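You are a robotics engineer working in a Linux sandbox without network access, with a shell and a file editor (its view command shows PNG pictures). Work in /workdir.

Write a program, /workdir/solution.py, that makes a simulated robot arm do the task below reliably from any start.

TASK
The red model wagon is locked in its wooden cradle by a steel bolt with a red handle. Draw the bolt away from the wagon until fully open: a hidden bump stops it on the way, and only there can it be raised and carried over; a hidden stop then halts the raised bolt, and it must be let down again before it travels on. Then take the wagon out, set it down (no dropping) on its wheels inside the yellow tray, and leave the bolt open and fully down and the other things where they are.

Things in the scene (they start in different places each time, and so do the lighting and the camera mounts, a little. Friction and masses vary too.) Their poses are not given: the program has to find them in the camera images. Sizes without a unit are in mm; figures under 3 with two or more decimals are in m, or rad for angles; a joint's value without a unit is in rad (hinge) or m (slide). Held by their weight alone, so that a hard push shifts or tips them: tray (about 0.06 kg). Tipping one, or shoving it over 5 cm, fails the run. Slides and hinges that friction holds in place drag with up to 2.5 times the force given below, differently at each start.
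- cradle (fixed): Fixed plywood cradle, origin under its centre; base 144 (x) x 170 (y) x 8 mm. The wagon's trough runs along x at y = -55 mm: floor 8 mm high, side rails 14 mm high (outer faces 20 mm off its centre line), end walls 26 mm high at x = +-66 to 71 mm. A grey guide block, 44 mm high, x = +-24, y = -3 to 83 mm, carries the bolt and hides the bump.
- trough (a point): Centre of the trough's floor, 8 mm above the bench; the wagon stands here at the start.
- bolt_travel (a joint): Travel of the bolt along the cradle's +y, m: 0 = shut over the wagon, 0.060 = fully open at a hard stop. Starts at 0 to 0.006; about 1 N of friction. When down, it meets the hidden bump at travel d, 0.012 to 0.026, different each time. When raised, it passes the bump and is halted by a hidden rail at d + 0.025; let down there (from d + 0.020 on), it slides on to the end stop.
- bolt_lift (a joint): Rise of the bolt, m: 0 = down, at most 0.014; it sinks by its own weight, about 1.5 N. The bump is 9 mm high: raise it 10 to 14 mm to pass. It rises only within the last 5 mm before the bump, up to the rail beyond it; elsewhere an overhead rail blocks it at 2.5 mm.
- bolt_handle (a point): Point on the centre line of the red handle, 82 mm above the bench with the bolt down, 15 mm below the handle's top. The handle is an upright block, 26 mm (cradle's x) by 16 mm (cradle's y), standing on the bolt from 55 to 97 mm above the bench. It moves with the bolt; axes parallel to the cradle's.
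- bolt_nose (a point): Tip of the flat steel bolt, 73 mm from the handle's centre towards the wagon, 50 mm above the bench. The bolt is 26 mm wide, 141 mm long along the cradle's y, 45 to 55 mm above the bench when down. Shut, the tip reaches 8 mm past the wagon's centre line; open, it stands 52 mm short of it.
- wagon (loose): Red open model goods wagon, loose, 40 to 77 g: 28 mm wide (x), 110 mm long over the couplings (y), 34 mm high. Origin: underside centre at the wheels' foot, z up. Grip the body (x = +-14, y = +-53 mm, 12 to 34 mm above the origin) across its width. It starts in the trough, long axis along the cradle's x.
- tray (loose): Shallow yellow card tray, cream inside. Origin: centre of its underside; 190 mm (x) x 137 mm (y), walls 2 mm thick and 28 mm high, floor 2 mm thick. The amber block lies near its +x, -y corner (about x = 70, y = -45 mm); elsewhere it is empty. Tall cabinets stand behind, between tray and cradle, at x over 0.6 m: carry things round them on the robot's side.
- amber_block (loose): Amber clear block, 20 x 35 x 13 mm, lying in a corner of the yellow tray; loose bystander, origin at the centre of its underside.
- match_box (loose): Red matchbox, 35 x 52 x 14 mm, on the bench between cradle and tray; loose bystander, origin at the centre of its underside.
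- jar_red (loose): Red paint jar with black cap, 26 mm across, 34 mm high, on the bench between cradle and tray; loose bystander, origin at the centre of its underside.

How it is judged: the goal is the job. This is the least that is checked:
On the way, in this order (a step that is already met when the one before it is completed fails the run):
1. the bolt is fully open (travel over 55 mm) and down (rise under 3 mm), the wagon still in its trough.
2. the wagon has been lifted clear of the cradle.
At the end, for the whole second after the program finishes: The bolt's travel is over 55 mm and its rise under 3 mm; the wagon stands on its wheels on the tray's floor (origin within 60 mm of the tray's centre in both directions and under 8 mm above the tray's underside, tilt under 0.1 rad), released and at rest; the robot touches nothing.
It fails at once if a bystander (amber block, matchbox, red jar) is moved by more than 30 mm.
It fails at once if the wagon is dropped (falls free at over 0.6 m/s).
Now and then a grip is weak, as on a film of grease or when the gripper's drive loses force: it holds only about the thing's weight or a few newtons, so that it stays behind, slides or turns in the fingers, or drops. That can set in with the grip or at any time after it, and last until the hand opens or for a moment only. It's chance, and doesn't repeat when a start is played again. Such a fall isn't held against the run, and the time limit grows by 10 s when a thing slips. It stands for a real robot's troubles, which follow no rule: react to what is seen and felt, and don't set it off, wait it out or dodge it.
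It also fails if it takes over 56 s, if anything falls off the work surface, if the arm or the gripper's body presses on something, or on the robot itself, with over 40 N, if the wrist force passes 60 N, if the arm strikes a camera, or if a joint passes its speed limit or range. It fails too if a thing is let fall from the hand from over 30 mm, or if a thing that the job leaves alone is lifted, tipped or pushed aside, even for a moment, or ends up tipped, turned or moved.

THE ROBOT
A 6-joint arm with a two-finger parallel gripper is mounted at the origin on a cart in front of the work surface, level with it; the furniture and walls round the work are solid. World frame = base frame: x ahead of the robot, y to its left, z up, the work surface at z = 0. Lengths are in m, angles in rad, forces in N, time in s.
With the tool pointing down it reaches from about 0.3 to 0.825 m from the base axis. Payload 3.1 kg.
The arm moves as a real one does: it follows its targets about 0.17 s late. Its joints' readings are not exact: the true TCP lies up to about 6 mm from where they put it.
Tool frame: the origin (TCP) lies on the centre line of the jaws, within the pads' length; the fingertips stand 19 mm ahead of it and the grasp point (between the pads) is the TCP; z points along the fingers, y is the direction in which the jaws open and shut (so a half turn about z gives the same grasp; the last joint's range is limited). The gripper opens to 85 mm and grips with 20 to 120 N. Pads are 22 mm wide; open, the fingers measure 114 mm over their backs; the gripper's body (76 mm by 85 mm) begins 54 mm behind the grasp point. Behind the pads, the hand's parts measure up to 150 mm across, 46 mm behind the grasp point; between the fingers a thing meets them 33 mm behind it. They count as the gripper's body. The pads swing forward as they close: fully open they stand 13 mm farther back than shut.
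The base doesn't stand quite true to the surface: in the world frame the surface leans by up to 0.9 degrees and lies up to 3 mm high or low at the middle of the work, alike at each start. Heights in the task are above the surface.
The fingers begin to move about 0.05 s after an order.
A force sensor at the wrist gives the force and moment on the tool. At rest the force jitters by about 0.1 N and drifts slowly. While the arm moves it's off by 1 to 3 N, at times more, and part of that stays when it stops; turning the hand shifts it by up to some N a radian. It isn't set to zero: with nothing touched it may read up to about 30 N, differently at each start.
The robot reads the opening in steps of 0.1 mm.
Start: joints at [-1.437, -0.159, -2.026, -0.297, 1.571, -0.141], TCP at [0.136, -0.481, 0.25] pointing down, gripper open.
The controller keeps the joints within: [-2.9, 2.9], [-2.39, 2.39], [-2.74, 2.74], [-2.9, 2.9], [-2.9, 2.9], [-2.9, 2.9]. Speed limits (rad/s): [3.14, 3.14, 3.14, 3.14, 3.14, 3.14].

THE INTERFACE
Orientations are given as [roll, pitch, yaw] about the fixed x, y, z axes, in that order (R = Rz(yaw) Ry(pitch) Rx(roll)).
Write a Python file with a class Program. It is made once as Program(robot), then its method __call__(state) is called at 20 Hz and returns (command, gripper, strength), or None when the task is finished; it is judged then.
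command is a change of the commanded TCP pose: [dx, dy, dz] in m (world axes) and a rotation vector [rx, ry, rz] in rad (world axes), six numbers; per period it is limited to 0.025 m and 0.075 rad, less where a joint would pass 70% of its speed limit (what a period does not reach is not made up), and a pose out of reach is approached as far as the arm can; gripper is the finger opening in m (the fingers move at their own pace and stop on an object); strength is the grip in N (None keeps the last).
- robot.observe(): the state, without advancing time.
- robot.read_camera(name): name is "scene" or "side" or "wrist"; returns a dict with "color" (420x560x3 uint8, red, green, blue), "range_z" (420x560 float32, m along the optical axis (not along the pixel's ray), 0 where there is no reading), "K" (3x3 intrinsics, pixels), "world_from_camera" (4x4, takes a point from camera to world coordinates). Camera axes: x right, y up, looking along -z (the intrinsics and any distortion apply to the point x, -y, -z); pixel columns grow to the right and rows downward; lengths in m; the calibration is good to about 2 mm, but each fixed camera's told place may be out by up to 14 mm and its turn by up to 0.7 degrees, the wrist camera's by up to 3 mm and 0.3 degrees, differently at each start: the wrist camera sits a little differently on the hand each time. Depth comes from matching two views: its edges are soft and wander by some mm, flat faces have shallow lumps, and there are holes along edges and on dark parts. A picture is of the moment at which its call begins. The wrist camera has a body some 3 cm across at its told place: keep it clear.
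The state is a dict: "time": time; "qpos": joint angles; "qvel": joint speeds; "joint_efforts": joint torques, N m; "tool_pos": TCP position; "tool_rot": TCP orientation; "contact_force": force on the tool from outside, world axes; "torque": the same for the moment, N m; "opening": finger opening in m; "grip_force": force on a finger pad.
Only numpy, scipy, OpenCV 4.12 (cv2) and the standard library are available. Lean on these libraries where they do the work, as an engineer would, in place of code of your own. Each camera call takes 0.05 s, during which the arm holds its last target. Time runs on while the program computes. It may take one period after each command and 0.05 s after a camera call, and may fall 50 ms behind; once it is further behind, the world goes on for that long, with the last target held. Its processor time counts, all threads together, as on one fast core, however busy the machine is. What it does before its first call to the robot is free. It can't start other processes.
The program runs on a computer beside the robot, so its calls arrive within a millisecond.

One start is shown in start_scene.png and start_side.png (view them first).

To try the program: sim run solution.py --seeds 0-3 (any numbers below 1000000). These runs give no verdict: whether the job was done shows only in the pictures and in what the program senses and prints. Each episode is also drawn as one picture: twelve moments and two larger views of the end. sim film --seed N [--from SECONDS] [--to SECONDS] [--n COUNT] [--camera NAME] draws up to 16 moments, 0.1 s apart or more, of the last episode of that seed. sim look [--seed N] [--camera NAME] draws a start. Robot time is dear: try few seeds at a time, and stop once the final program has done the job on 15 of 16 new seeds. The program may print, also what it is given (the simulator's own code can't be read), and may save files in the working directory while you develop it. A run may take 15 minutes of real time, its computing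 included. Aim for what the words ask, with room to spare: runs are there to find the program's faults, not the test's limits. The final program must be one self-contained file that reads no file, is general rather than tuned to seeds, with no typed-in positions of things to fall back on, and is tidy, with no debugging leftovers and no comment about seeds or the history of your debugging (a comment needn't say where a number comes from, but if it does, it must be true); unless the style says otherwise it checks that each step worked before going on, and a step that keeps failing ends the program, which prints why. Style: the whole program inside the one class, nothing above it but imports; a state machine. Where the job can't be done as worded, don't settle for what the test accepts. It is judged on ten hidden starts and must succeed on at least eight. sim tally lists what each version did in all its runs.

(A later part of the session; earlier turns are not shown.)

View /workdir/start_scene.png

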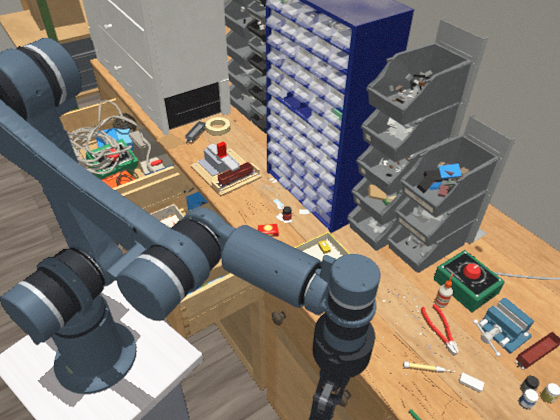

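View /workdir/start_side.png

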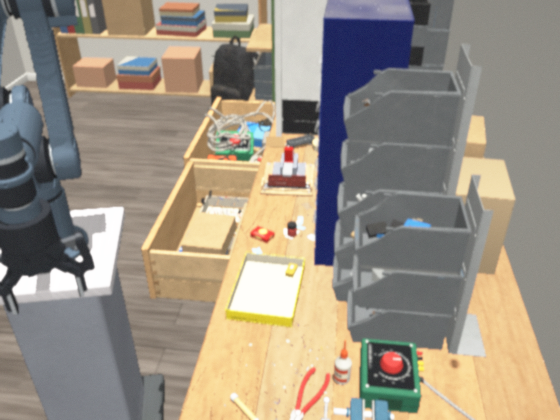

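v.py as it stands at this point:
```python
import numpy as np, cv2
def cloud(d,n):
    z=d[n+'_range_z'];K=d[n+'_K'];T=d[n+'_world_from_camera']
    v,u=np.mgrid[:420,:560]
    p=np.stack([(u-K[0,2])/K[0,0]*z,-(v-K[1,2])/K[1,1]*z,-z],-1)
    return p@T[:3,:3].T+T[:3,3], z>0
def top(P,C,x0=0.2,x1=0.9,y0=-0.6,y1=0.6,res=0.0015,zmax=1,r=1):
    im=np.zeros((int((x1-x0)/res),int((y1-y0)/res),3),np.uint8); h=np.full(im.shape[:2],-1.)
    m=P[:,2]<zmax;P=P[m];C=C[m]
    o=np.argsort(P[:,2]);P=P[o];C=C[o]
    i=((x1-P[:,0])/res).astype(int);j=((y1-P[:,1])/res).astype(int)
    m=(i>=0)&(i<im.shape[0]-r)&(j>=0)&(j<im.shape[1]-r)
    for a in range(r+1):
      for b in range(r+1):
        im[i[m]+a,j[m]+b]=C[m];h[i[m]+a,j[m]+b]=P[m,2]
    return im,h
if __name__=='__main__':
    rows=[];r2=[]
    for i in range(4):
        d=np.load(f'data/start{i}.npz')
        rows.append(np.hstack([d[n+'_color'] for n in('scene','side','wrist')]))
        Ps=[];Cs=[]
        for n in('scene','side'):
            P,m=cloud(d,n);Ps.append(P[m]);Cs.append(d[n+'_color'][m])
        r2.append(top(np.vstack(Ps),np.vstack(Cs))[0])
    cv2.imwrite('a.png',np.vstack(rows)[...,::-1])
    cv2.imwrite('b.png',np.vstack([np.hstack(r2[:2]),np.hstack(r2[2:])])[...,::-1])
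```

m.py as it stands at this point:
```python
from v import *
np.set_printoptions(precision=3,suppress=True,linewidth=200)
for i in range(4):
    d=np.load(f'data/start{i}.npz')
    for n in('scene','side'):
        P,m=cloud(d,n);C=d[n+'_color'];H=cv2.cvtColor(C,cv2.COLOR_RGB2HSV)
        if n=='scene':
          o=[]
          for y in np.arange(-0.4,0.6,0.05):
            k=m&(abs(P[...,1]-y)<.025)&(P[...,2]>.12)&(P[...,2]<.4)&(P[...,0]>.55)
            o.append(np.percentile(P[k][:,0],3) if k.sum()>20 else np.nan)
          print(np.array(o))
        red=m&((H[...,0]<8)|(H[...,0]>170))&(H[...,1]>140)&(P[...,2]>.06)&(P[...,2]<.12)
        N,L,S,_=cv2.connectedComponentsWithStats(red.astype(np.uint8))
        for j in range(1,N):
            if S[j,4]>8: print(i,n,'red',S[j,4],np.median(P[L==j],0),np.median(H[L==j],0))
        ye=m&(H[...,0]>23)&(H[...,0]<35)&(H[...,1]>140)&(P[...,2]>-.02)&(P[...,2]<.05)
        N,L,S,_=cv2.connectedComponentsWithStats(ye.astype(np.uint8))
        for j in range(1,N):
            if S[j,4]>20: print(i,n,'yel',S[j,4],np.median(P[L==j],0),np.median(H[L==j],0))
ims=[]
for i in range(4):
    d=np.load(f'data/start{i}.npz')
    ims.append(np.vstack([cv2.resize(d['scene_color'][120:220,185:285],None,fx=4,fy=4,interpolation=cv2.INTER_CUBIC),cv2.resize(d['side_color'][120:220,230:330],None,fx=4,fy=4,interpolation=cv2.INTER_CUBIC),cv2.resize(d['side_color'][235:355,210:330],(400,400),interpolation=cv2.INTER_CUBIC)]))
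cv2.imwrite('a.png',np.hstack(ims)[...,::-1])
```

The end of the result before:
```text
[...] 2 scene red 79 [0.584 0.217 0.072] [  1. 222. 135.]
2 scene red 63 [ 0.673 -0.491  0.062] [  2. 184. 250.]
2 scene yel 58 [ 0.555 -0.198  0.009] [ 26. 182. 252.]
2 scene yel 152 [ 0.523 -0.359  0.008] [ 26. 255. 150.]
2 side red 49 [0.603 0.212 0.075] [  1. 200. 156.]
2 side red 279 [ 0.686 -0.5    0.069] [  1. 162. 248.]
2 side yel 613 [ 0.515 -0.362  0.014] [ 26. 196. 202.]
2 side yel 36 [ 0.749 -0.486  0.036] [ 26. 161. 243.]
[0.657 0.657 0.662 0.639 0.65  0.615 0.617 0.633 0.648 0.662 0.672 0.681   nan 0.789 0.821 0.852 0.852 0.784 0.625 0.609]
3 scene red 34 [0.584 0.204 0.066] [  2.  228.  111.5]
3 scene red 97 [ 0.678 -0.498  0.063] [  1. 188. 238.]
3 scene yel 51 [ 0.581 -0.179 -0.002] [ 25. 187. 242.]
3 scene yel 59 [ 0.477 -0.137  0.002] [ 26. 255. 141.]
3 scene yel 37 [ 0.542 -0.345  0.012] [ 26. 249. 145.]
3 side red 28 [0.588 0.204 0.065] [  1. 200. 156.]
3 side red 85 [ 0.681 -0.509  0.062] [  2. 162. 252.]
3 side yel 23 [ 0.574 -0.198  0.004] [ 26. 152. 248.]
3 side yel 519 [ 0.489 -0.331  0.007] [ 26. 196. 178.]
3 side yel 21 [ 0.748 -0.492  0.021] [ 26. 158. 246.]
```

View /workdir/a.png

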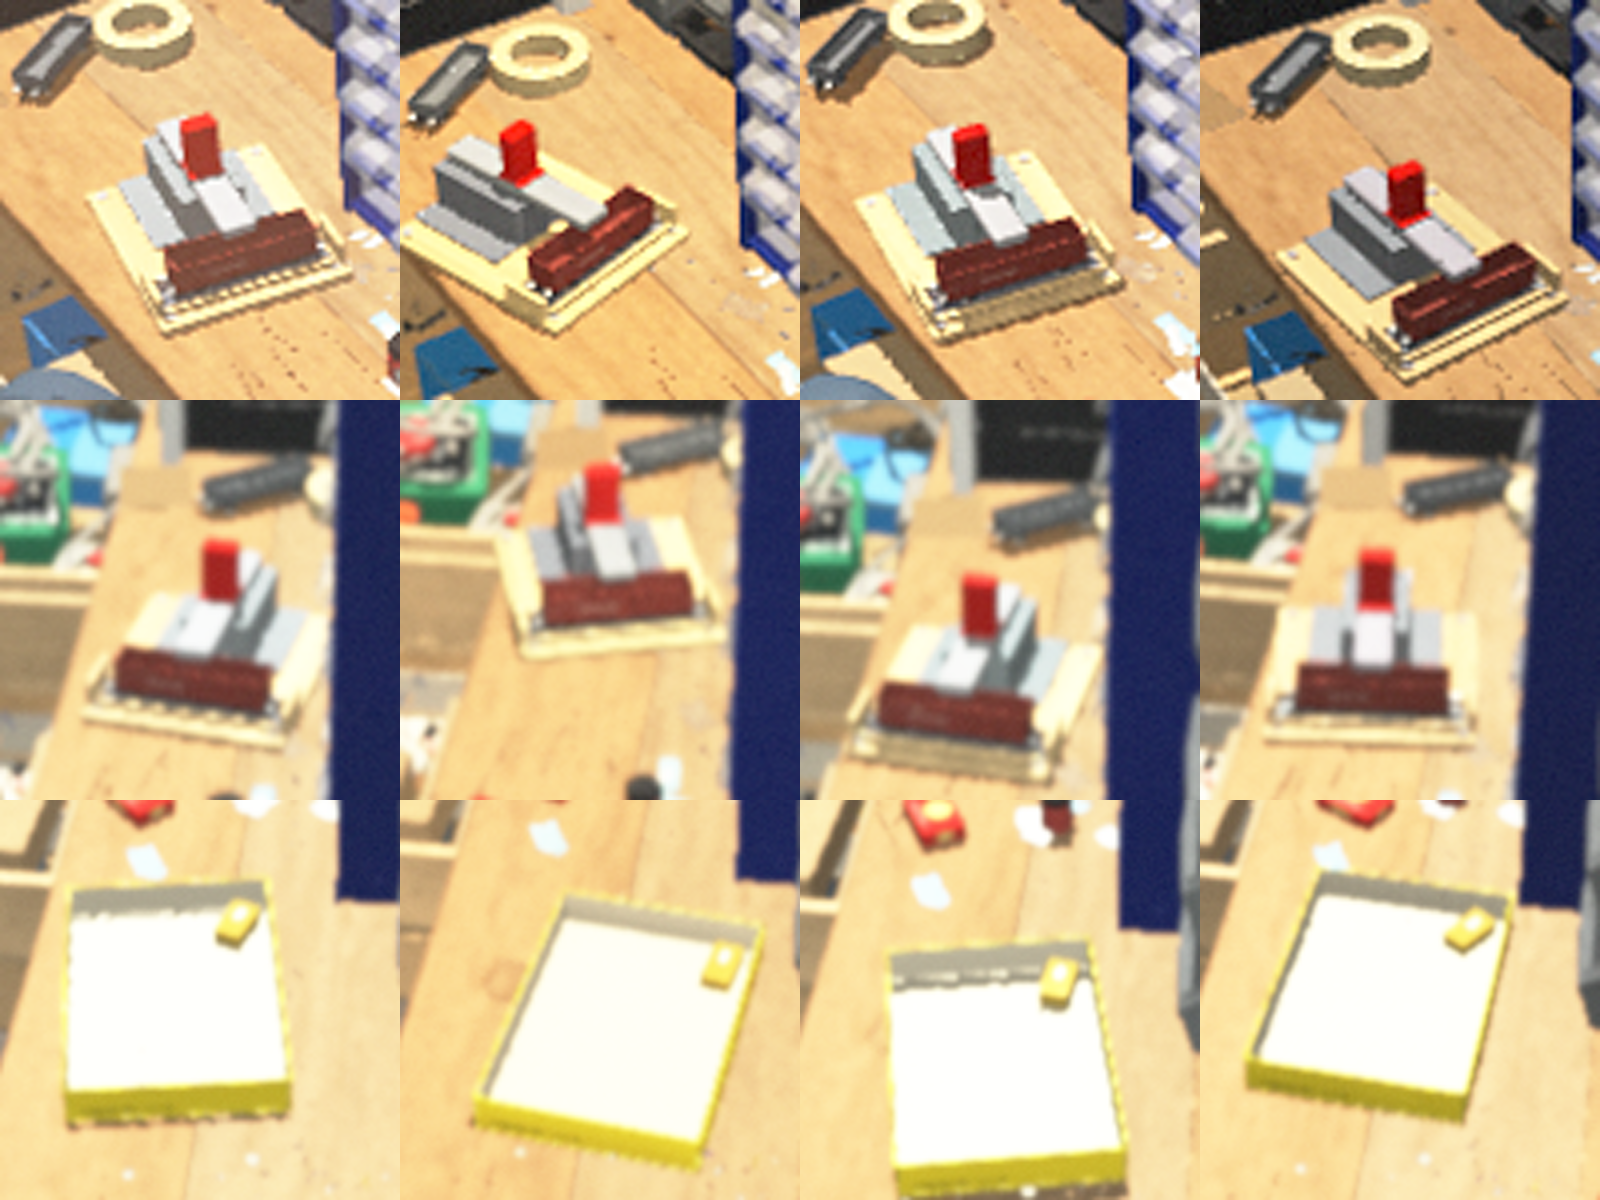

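```bash
cd /workdir; cat > survey.py <<'E'
import numpy as np, cv2, os, pickle
from scipy.spatial.transform import Rotation as Rot
class Program:
    def __init__(s, robot):
        s.r=robot; s.g=s.run(); s.log=[]; s.pics=[]; s.open=0.085
    def __call__(s, st):
        s.st=st
        s.log.append((st, getattr(s,'p',None)))
        try: c=next(s.g)
        except StopIteration:
            i=0
            while os.path.exists(f'data/sv{i}.pk'): i+=1
            pickle.dump((s.log,s.pics),open(f'data/sv{i}.pk','wb')); return None
        return c,s.open,20
    def ori(s,yaw,lean=0.35): return Rot.from_euler('xyz',[np.pi,-lean,yaw])
    def move(s,p,R,v=0.3):
        p=np.array(p);dp=p-s.p; dr=(R*s.R.inv()).as_rotvec()
        n=int(max(np.linalg.norm(dp)/v,np.linalg.norm(dr)/1.1,0.2)*1.57*20)+1
        for w in np.diff(0.5-0.5*np.cos(np.linspace(0,np.pi,n+1))):
            s.p=s.p+dp*w
            yield np.r_[dp*w,dr*w]
        s.R=R
    def wait(s,n):
        for i in range(n): yield np.zeros(6)
    def snap(s,names=('wrist',)):
        yield from s.wait(12)
        print(s.st['time'],(s.st['tool_pos']-s.p).round(4),(Rot.from_euler('xyz',s.st['tool_rot'])*s.R.inv()).as_rotvec().round(4),s.st['qpos'].round(2),s.st['contact_force'].round(1))
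        for n in names: s.pics.append((n,s.st,s.r.read_camera(n)))
    def run(s):
        s.p=np.array([0.136,-0.481,0.25]); s.R=s.ori(-1.296,0)
        yield from s.snap(('scene','side'))
        c=s.pics[0][2]; z=c['range_z'];K=c['K'];T=c['world_from_camera']
        v,u=np.mgrid[:420,:560]
        P=np.stack([(u-K[0,2])/K[0,0]*z,-(v-K[1,2])/K[1,1]*z,-z],-1)@T[:3,:3].T+T[:3,3]
        H=cv2.cvtColor(c['color'],cv2.COLOR_RGB2HSV)
        red=((H[...,0]<8)|(H[...,0]>170))&(H[...,1]>140)&(P[...,2]>.055)&(P[...,2]<.12)&(P[...,1]>0)&(P[...,0]>.5)&(z>0)
        h=np.median(P[red],0);print(h)
        yield from s.move([0.49,-0.22,0.17],s.ori(-1.7))
        yield from s.snap()
        yield from s.move([0.50,0.0,0.18],s.ori(-0.6))
        yield from s.snap()
        yield from s.move([h[0]-0.045,h[1]-0.02,0.16],s.ori(-0.2))
        yield from s.snap(('wrist','scene','side'))
        s.open=0.045
        yield from s.move([h[0]-0.02,h[1],0.135],s.ori(-0.2))
        yield from s.snap()
        s.open=0.016
        yield from s.snap()
E
sim run survey.py --seeds 0-1; cat > m.py <<'E'
import pickle,numpy as np,cv2
from v import *
rows=[]
for i in range(2):
    log,pics=pickle.load(open(f'data/sv{i}.pk','rb'))
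    w=[c for n,s,c in pics if n=='wrist']
    rows.append(np.hstack([w[k]['color'] for k in (0,2,3)]))
    r=[]
    for k in (0,2,3):
        P,m=cloud({'w_'+a:b for a,b in w[k].items()},'w')
        im=cv2.applyColorMap(np.clip((P[...,2]+.01)/.12*255,0,255).astype(np.uint8),cv2.COLORMAP_TURBO)[...,::-1]*m[...,None]
        r.append(im)
    rows.append(np.hstack(r))
cv2.imwrite('a.png',np.vstack(rows)[...,::-1])
E
python3 m.py
```

View /workdir/a.png

```text
seed 0: ran (10.7 s)
  peaks (forces smoothed over 0.04 s; joint_speed as a share of its limit): {'wrist_N': 1.89, 'joint_speed': 0.31}
  printed:
    0.6 [-0.0023  0.003  -0.0075] [ 0.0196  0.0014 -0.0038] [-1.44 -0.15 -2.03 -0.29  1.57 -0.14] [  5.6  11.5 -19.9]
    [0.60741469 0.20041873 0.07227421]
    3.65 [-0.0002  0.0001  0.0003] [ 0.0003 -0.0004  0.0004] [-0.42  0.09 -2.15 -0.78  1.24  1.26] [  7.2  10.6 -21.5]
    5.9 [-0.0003 -0.0003  0.0003] [-0.0002  0.0001 -0.0002] [-0.07 -0.04 -2.4  -1.1   1.4   0.51] [  2.9  10.8 -21.5]
    7.6 [-0.0002 -0.0009  0.0003] [-0.0002 -0.0001 -0.0011] [ 0.24  0.26 -2.15 -1.16  1.42  0.42] [  1.5   9.8 -21.6]
    8.7 [-0.0003 -0.0002  0.0005] [ 0.0003 -0.0001  0.0004] [ 0.27  0.39 -2.06 -1.2   1.42  0.44] [  1.5   9.8 -21.5]
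    9.35 [-0.0003 -0.0002  0.0003] [ 0.     -0.      0.0001] [ 0.27  0.39 -2.06 -1.2   1.42  0.44] [  1.5   9.7 -21.5]
seed 1: ran (11.0 s)
  peaks (forces smoothed over 0.04 s; joint_speed as a share of its limit): {'wrist_N': 1.87, 'joint_speed': 0.31}
  printed:
    0.6 [-0.0024  0.003  -0.0076] [ 0.0196  0.0014 -0.0038] [-1.44 -0.15 -2.03 -0.29  1.57 -0.14] [  1.6 -11.   -5.3]
    [0.59948964 0.2695794  0.07032544]
    3.65 [-0.0003  0.      0.0003] [ 0.0003 -0.0003  0.0004] [-0.42  0.09 -2.15 -0.78  1.24  1.26] [  0.5 -10.2  -4.8]
    5.9 [-0.0003 -0.0003  0.0003] [-0.0002  0.0001 -0.0002] [-0.07 -0.04 -2.4  -1.1   1.4   0.51] [ 1.8 -8.5 -4.5]
    7.9 [-0.0006  0.0004  0.0004] [ 0.0004 -0.0001  0.001 ] [ 0.37  0.3  -2.08 -1.1   1.38  0.54] [ 1.9 -7.6 -4.5]
    9.0 [-0.0002 -0.0006  0.0003] [-0.0003  0.0003 -0.0001] [ 0.39  0.43 -1.98 -1.14  1.38  0.56] [ 1.7 -7.7 -4.6]
    9.65 [-0.0003 -0.0002  0.0003] [-0.     -0.      0.0001] [ 0.39  0.43 -1.98 -1.14  1.38  0.56] [ 1.9 -7.7 -4.6]
seed 0 drawn, picture: /workdir/pics/film_6_0.png
seed 1 drawn, picture: /workdir/pics/film_6_1.png
2 run
```

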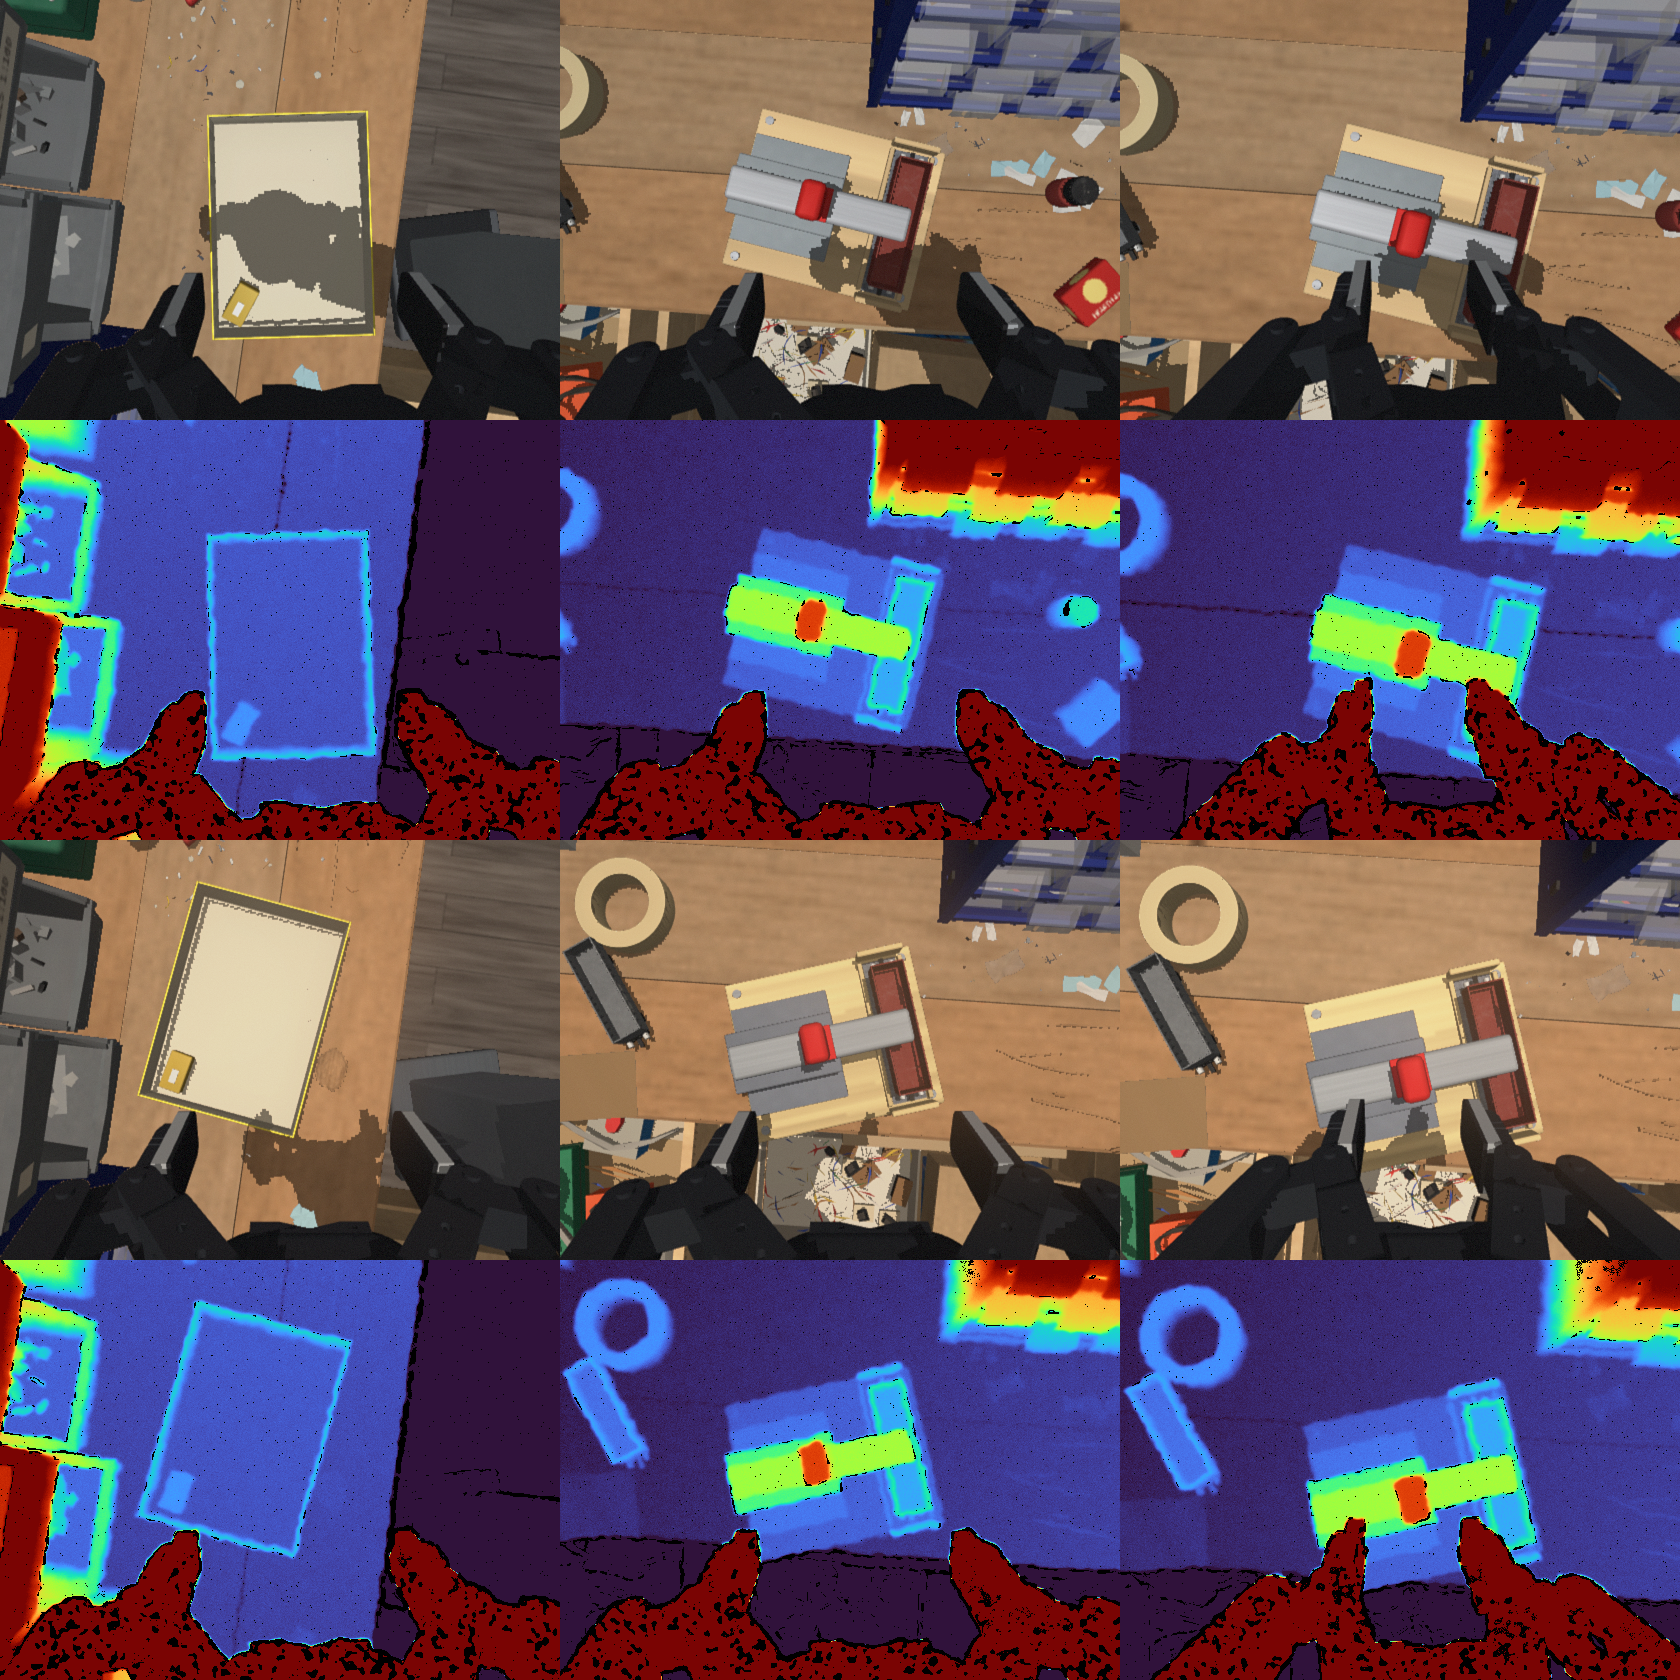

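```bash
cd /workdir; cat > m.py <<'E'
import pickle,numpy as np,cv2
from v import *
from scipy.spatial.transform import Rotation as Rot
np.set_printoptions(precision=4,suppress=True,linewidth=200)
ims=[]
for i in range(2):
    log,pics=pickle.load(open(f'data/sv{i}.pk','rb'))
    if i==0:
      for st,p in log[1:170:3]: print(st['time'],p,(st['tool_pos']-p)*1000,st['contact_force'].round(1),st['opening'])
    for n,s,c in pics:
        if n!='wrist': continue
        P,m=cloud({'w_'+a:b for a,b in c.items()},'w')
        H=cv2.cvtColor(c['color'],cv2.COLOR_RGB2HSV)
        Q=P[m&(abs(P[...,2])<.015)][::7]
        co=np.array([0,0,np.median(Q[:,2])])
        A=np.c_[Q[:,:2]-s['tool_pos'][:2],np.ones(len(Q))]
        for t in (.006,.003,.002,.0015):
            k=abs(A@co-Q[:,2])<t; co=np.linalg.lstsq(A[k],Q[k,2],rcond=None)[0]
        h=P[...,2]-(P[...,:2]-s['tool_pos'][:2])@co[:2]-co[2]
        R=Rot.from_euler('xyz',s['tool_rot']).as_matrix()
        print('plane',co,'cam in tool',R.T@(c['world_from_camera'][:3,3]-s['tool_pos']))
        red=m&((H[...,0]<8)|(H[...,0]>170))&(H[...,1]>120)
        k=red&(h>.088)&(h<.11)
        if k.sum()>50:
            hc=P[k].mean(0)
            print(' handle',hc,np.median(h[k]),cv2.minAreaRect((P[k][:,:2]*1000).astype(np.float32)),np.median(H[k],0))
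            k=m&(h>.050)&(h<.06)&(np.linalg.norm(P[...,:2]-hc[:2],axis=-1)<.085)&(H[...,1]<60)
            w,V=np.linalg.eigh(np.cov(P[k][:,:2].T))
            print(' bolt',np.median(h[k]),cv2.minAreaRect((P[k][:,:2]*1000).astype(np.float32)),np.degrees(np.arctan(-V[0,1]/V[1,1])))
            k=red&(h>.02)&(h<.046)&(np.linalg.norm(P[...,:2]-hc[:2],axis=-1)<.11)
            print(' wagon',np.percentile(h[k],[5,25,50,75,95]),cv2.minAreaRect((P[k][:,:2]*1000).astype(np.float32)),np.percentile(H[k],[5,50,95],axis=0).tolist())
        k=m&(c['range_z']<.15)
        T=(P[k]-s['tool_pos'])@R
        T=T[(T[:,2]>-.02)]
        if len(T): print(' fingers',s['opening'],[np.percentile(T[T[:,1]*sg>0],[2,50,98],axis=0).T.round(4).tolist() for sg in(1,-1)])
    w=[c for n,s,c in pics if n=='wrist']
    ims.append(np.hstack([cv2.resize(w[k]['color'][90:350,140:440],None,fx=2.6,fy=2.6,interpolation=cv2.INTER_CUBIC) for k in(2,4)]))
cv2.imwrite('a.png',np.vstack(ims)[...,::-1])
E
python3 m.py
```

View /workdir/a.png

View /workdir/pics/film_6_0.png

```text
0.05 [ 0.136 -0.481  0.25 ] [-2.2255  3.1734 -7.9827] [  6.2  11.6 -20.9] 0.08536500000000001
0.2 [ 0.136 -0.481  0.25 ] [-2.3038  2.8831 -7.3073] [  5.   11.9 -19.4] 0.08505
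0.35 [ 0.136 -0.481  0.25 ] [-2.2887  2.9233 -7.3866] [  5.9  11.9 -19.1] 0.08505
0.5 [ 0.136 -0.481  0.25 ] [-2.3981  3.0379 -7.7678] [  5.7  11.6 -20.4] 0.08505
0.75 [ 0.1364 -0.4807  0.2499] [-2.7773  2.7516 -7.6599] [  5.7  11.7 -20.2] 0.08505
0.9 [ 0.1423 -0.4764  0.2486] [-8.5765 -1.7382 -6.1282] [  5.6  11.5 -20.6] 0.08505
1.05 [ 0.155  -0.467   0.2457] [-15.5499  -9.4781   0.1044] [  5.4  11.4 -19.8] 0.08505
1.2 [ 0.1741 -0.4529  0.2414] [-20.9995 -14.65     3.2846] [  6.3  12.2 -20.4] 0.08505
1.35 [ 0.1987 -0.4348  0.2358] [-26.6444 -19.2624   5.0269] [  5.2  12.  -21.4] 0.08505
1.5 [ 0.2279 -0.4132  0.2292] [-31.7829 -23.2952   6.3757] [  6.1  12.3 -20.4] 0.08505
1.65 [ 0.2606 -0.3892  0.2219] [-35.7248 -26.4475   7.3671] [  6.2  12.2 -19.4] 0.08505
1.8 [ 0.2953 -0.3636  0.214 ] [-38.2916 -28.5538   7.9925] [  5.4  11.8 -20.9] 0.08505
1.95 [ 0.3307 -0.3374  0.206 ] [-38.8918 -29.4933  10.9199] [  7.9  11.1 -21. ] 0.08505
2.1 [ 0.3654 -0.3118  0.1981] [-37.6795 -28.4285  10.9163] [  6.4  11.2 -19.9] 0.08505
2.25 [ 0.3981 -0.2878  0.1908] [-36.5332 -26.1933   9.1509] [  7.6  10.9 -19.6] 0.08505
2.4 [ 0.4273 -0.2662  0.1842] [-35.2781 -21.9311   4.7278] [  7.1  11.  -21.9] 0.08505
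2.55 [ 0.4519 -0.2481  0.1786] [-30.8107 -18.4521   3.8245] [  7.1  10.9 -21.3] 0.08505
2.7 [ 0.471  -0.234   0.1743] [-25.1644 -14.055    2.5019] [  7.4  11.7 -22.2] 0.08505
2.85 [ 0.4837 -0.2246  0.1714] [-18.3818  -8.7807   0.9772] [  7.8  10.  -21. ] 0.08505
3.0 [ 0.4896 -0.2203  0.1701] [-10.1226  -2.6558   0.0023] [  7.    9.6 -21.4] 0.08505
3.15 [ 0.49 -0.22  0.17] [-1.3018  3.1042  0.4196] [  7.8  10.7 -21.9] 0.08505
3.3 [ 0.49 -0.22  0.17] [-0.3149  1.3262  0.2688] [  7.4  10.4 -21.7] 0.08505
3.45 [ 0.49 -0.22  0.17] [-0.3384  0.2142  0.2579] [  7.2  10.5 -21.5] 0.08505
3.6 [ 0.49 -0.22  0.17] [-0.2462  0.0907  0.2725] [  7.1  10.7 -21.6] 0.08505
3.8 [ 0.4901 -0.2179  0.1701] [-0.3174 -2.0908  0.1813] [  7.2  10.7 -21.7] 0.08505
3.95 [ 0.4906 -0.207   0.1706] [ -0.7018 -12.793   -0.2706] [  7.2  10.8 -22.2] 0.08505
4.1 [ 0.4915 -0.1878  0.1715] [ -1.5272 -23.2735  -1.2994] [  7.6  10.2 -21.6] 0.08505
4.25 [ 0.4926 -0.1619  0.1726] [ -1.5783 -30.5657  -1.5104] [  7.1   9.7 -20.9] 0.08505
4.4 [ 0.494  -0.1315  0.174 ] [ -1.4828 -35.8428  -1.6336] [  5.4  11.3 -21.4] 0.08505
4.55 [ 0.4955 -0.0992  0.1755] [ -1.2794 -38.4159  -1.6141] [  6.8  12.3 -22.5] 0.08505
4.7 [ 0.4969 -0.0679  0.1769] [ -1.0195 -37.9718  -1.5087] [  4.6  10.1 -21.2] 0.08505
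4.85 [ 0.4982 -0.0402  0.1782] [ -0.7096 -34.5632  -1.3027] [  4.6  10.4 -22.1] 0.08505
5.0 [ 0.4992 -0.0185  0.1792] [ -0.3643 -28.4419  -0.9984] [  4.6  10.7 -21.5] 0.08505
5.15 [ 0.4998 -0.0047  0.1798] [  0.0265 -20.0649  -0.595 ] [  1.5  10.7 -22.6] 0.08505
5.3 [ 0.5  -0.    0.18] [ 0.419  -9.618  -0.1115] [  3.6  10.9 -22. ] 0.08505
5.45 [ 0.5  -0.    0.18] [ 0.1722 -2.0651  0.1364] [  2.7  11.  -21.3] 0.08505
5.6 [ 0.5  -0.    0.18] [-0.0781 -0.5741  0.2643] [  2.7  10.7 -21.6] 0.08505
5.75 [ 0.5  -0.    0.18] [-0.1958 -0.3547  0.3189] [  2.9  10.7 -21.7] 0.08505
5.9 [ 0.5  -0.    0.18] [-0.2663 -0.2938  0.3132] [  2.9  10.8 -21.5] 0.08505
6.1 [0.5031 0.0089 0.179 ] [-3.3066 -8.9763  1.428 ] [  3.   11.1 -21.5] 0.08505
6.25 [0.5117 0.034  0.1762] [-10.9558 -25.3977   1.9352] [  1.6   9.9 -22. ] 0.08505
6.4 [0.5243 0.0701 0.1722] [-14.455  -38.0864   4.0154] [  2.1  10.3 -22.1] 0.08505
6.55 [0.5382 0.1103 0.1678] [-16.3191 -44.1151   4.6062] [  0.6   9.  -21.9] 0.08505
6.7 [0.5507 0.1465 0.1638] [-15.3875 -41.6493   4.2847] [  3.9  10.1 -20.5] 0.08505
6.85 [0.5593 0.1715 0.161 ] [-11.8615 -30.9195   2.9803] [  3.1  10.1 -20.3] 0.08505
7.0 [0.5624 0.1804 0.16  ] [ -6.6146 -12.7643   1.0581] [  1.8  10.4 -21.3] 0.08505
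7.15 [0.5624 0.1804 0.16  ] [-3.3051  1.4656  0.2638] [  1.5  10.6 -21. ] 0.08505
7.3 [0.5624 0.1804 0.16  ] [-0.9001 -0.3328  0.2321] [  1.6   9.7 -21.7] 0.08505
7.45 [0.5624 0.1804 0.16  ] [-0.2994 -0.9152  0.291 ] [  1.6   9.7 -21.5] 0.08505
7.6 [0.5624 0.1804 0.16  ] [-0.18   -0.8747  0.3286] [  1.5   9.8 -21.6] 0.08505
7.9 [0.5721 0.1882 0.1503] [-8.8656 -7.9914  9.5293] [  1.    9.9 -20.9] 0.072765
8.05 [0.5862 0.1994 0.1362] [-13.8472 -11.9011  14.8271] [  1.   10.1 -22. ] 0.051135
8.2 [0.5874 0.2004 0.135 ] [-4.4141 -3.8423  3.5374] [  1.3  10.4 -21.9] 0.045045
8.35 [0.5874 0.2004 0.135 ] [-0.8774 -1.0219  0.633 ] [  1.2   9.4 -21.1] 0.045045
8.5 [0.5874 0.2004 0.135 ] [-0.3054 -0.3765  0.5349] [  1.6   9.9 -21.5] 0.045045
8.65 [0.5874 0.2004 0.135 ] [-0.2665 -0.2003  0.5142] [  1.5   9.5 -21.6] 0.045045
8.85 [0.5874 0.2004 0.135 ] [-0.2938 -0.183   0.3914] [  1.5   9.8 -21.6] 0.039060000000000004
plane [-0.0037 -0.0022 -0.0003] cam in tool [ 0.0801 -0.0121 -0.1229]
 fingers 0.08505 [[[-0.0209, 0.0027, 0.0089], [0.0422, 0.0434, 0.0707], [-0.0196, -0.0112, 0.0034]], [[-0.0249, 0.0045, 0.0089], [-0.0877, -0.0442, -0.0415], [-0.0198, -0.011, 0.0033]]]
plane [-0.0066 -0.009  -0.0029] cam in tool [ 0.0801 -0.0121 -0.123 ]
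 fingers 0.08505 [[[-0.0206, 0.0034, 0.0089], [0.042, 0.0432, 0.0821], [-0.0196, -0.0106, 0.0034]], [[-0.0125, 0.1066, 0.1155], [-0.1215, -0.0945, -0.0417], [-0.0191, 0.0282, 0.0431]]]
plane [-0.0048 -0.0072 -0.0047] cam in tool [ 0.0801 -0.0121 -0.1229]
 handle [0.6076 0.197  0.0911] 0.09677702125291135 ((556.8649291992188, 272.5294189453125), (20.654212951660156, 208.5194549560547), 33.90321731567383) [  1. 200. 193.]
 bolt 0.05519324327496303 ((607.5577392578125, 193.7316131591797), (141.02301025390625, 34.68358612060547), 65.0875015258789) -25.397773979454023
 wagon [0.0206 0.0215 0.0232 0.0321 0.0368] ((577.0363159179688, 132.0994415283203), (32.83381271362305, 111.1327896118164), 64.69049835205078) [[1.0, 130.0, 49.0], [3.0, 145.0, 63.0], [5.0, 161.0, 129.0]]
 fingers 0.08505 [[[-0.0228, 0.0048, 0.1178], [0.0422, 0.044, 0.1123], [-0.0195, -0.0075, 0.0473]], [[-0.0183, 0.0042, 0.0089], [-0.0756, -0.0436, -0.0414], [-0.0197, -0.0108, 0.0039]]]
plane [-0.0048 -0.0073 -0.0049] cam in tool [ 0.0801 -0.0121 -0.123 ]
 handle [0.6086 0.1972 0.0912] 0.09683522985571569 ((608.0311889648438, 197.04910278320312), (15.998467445373535, 25.44325828552246), 62.00453186035156) [  1. 201. 195.]
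 bolt 0.05522298497833511 ((597.8579711914062, 197.9521484375), (141.14430236816406, 52.12394714355469), 67.98387908935547) -25.20988768738815
 wagon [0.0207 0.0218 0.0281 0.0355 0.0389] ((576.865478515625, 131.83242797851562), (37.20932388305664, 111.1144027709961), 61.92670822143555) [[1.0, 131.0, 50.0], [3.0, 146.0, 82.0], [5.0, 163.0, 130.0]]
 fingers 0.045045 [[[-0.0089, 0.1039, 0.1119], [0.0227, 0.0621, 0.0972], [-0.0185, 0.0192, 0.041]], [[-0.02, 0.0061, 0.0088], [-0.0614, -0.0271, -0.0221], [-0.0197, -0.0071, 0.0084]]]
plane [-0.005  -0.0074 -0.0049] cam in tool [ 0.0801 -0.0121 -0.1229]
 handle [0.6084 0.197  0.0912] 0.09674332480696016 ((585.2891235351562, 186.45443725585938), (72.63977813720703, 24.759559631347656), 24.89854621887207) [  1. 201. 194.]
 bolt 0.05522693158016743 ((602.6865234375, 195.72142028808594), (141.57115173339844, 40.94801712036133), 67.55064392089844) -25.750015829391934
 wagon [0.0207 0.0216 0.0261 0.0348 0.0387] ((582.6577758789062, 129.58111572265625), (37.56026077270508, 99.3317642211914), 62.890464782714844) [[1.0, 129.0, 50.0], [3.0, 145.0, 62.0], [6.0, 163.0, 131.0]]
 fingers 0.015960000000000002 [[[-0.0088, 0.104, 0.1121], [0.0084, 0.0622, 0.0971], [-0.0187, 0.0191, 0.0411]], [[-0.0268, 0.0069, 0.0093], [-0.0479, -0.0131, -0.0076], [-0.0194, -0.007, 0.0093]]]
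plane [-0.0019 -0.0072 -0.0007] cam in tool [ 0.0801 -0.0121 -0.123 ]
 fingers 0.08505 [[[-0.0183, 0.0043, 0.0095], [0.039, 0.0404, 0.0676], [-0.0197, -0.0099, 0.0049]], [[-0.0219, 0.0045, 0.0093], [-0.0818, -0.0466, -0.0445], [-0.0197, -0.0109, 0.0046]]]
plane [-0.0025 -0.0116 -0.003 ] cam in tool [ 0.0801 -0.0121 -0.123 ]
 fingers 0.08505 [[[-0.0225, 0.0029, 0.0096], [0.0392, 0.0403, 0.0789], [-0.0197, -0.01, 0.0039]], [[-0.0137, 0.1065, 0.1155], [-0.1226, -0.094, -0.0446], [-0.0191, 0.029, 0.0429]]]
plane [-0.006  -0.0095 -0.0048] cam in tool [ 0.0801 -0.0121 -0.123 ]
 handle [0.5968 0.2655 0.0908] 0.09656061665913421 ((571.0799560546875, 334.47802734375), (25.05812644958496, 167.64694213867188), 20.82887077331543) [  1. 192. 216.]
 bolt 0.055032191297225586 ((599.3899536132812, 263.15826416015625), (34.67044448852539, 140.68309020996094), 3.3346762657165527) 0.6252795202162448
 wagon [0.0205 0.0212 0.0218 0.0249 0.0357] ((598.4541625976562, 195.6647186279297), (110.41838836669922, 31.1776180267334), 0.7169702053070068) [[5.0, 129.0, 98.0], [5.0, 141.0, 146.0], [7.0, 148.0, 151.0]]
 fingers 0.08505 [[[-0.0176, 0.0035, 0.0097], [0.0391, 0.04, 0.0637], [-0.0197, -0.0103, 0.0041]], [[-0.0183, 0.0045, 0.009], [-0.0635, -0.0467, -0.0445], [-0.0197, -0.0109, 0.0037]]]
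plane [-0.0064 -0.0092 -0.005 ] cam in tool [ 0.0801 -0.0121 -0.1229]
 handle [0.5982 0.2665 0.091 ] 0.09660561529406306 ((579.528076171875, 251.2902374267578), (72.48489379882812, 24.45136833190918), 39.29155731201172) [  1. 192. 223.]
 bolt 0.05505700239197789 ((579.96337890625, 262.9329528808594), (140.26731872558594, 63.19844436645508), 89.21786499023438) 0.5460664997446794
 wagon [0.0205 0.0212 0.0218 0.0263 0.0371] ((597.9075927734375, 196.09759521484375), (111.35882568359375, 32.780208587646484), 1.3381712436676025) [[4.0, 126.0, 86.0], [5.0, 141.0, 149.0], [7.0, 147.0, 157.0]]
 fingers 0.045045 [[[-0.022, 0.0053, 0.0095], [0.0193, 0.0216, 0.0659], [-0.0196, -0.0072, 0.0086]], [[-0.0205, 0.0057, 0.0094], [-0.0634, -0.0296, -0.0248], [-0.0196, -0.0077, 0.0089]]]
plane [-0.006  -0.0094 -0.005 ] cam in tool [ 0.0801 -0.0121 -0.1229]
 handle [0.598  0.2666 0.091 ] 0.09661211225777382 ((575.9418334960938, 330.5626525878906), (25.553007125854492, 156.62901306152344), 18.452028274536133) [  1. 192. 225.]
 bolt 0.05506953714877037 ((585.23876953125, 262.04931640625), (51.604835510253906, 140.8521270751953), 1.3760004043579102) 1.1837731445345914
 wagon [0.0205 0.0212 0.022  0.0273 0.0379] ((597.82373046875, 195.30221557617188), (110.6313705444336, 34.39455795288086), 1.0838171243667603) [[4.0, 128.0, 92.75], [5.0, 141.0, 151.0], [7.0, 147.0, 160.0]]
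 fingers 0.015960000000000002 [[[-0.0264, 0.0054, 0.0095], [0.0051, 0.0086, 0.0551], [-0.0195, -0.0084, 0.0093]], [[-0.0257, 0.0065, 0.0093], [-0.0477, -0.0161, -0.0111], [-0.0193, -0.0064, 0.0094]]]
```

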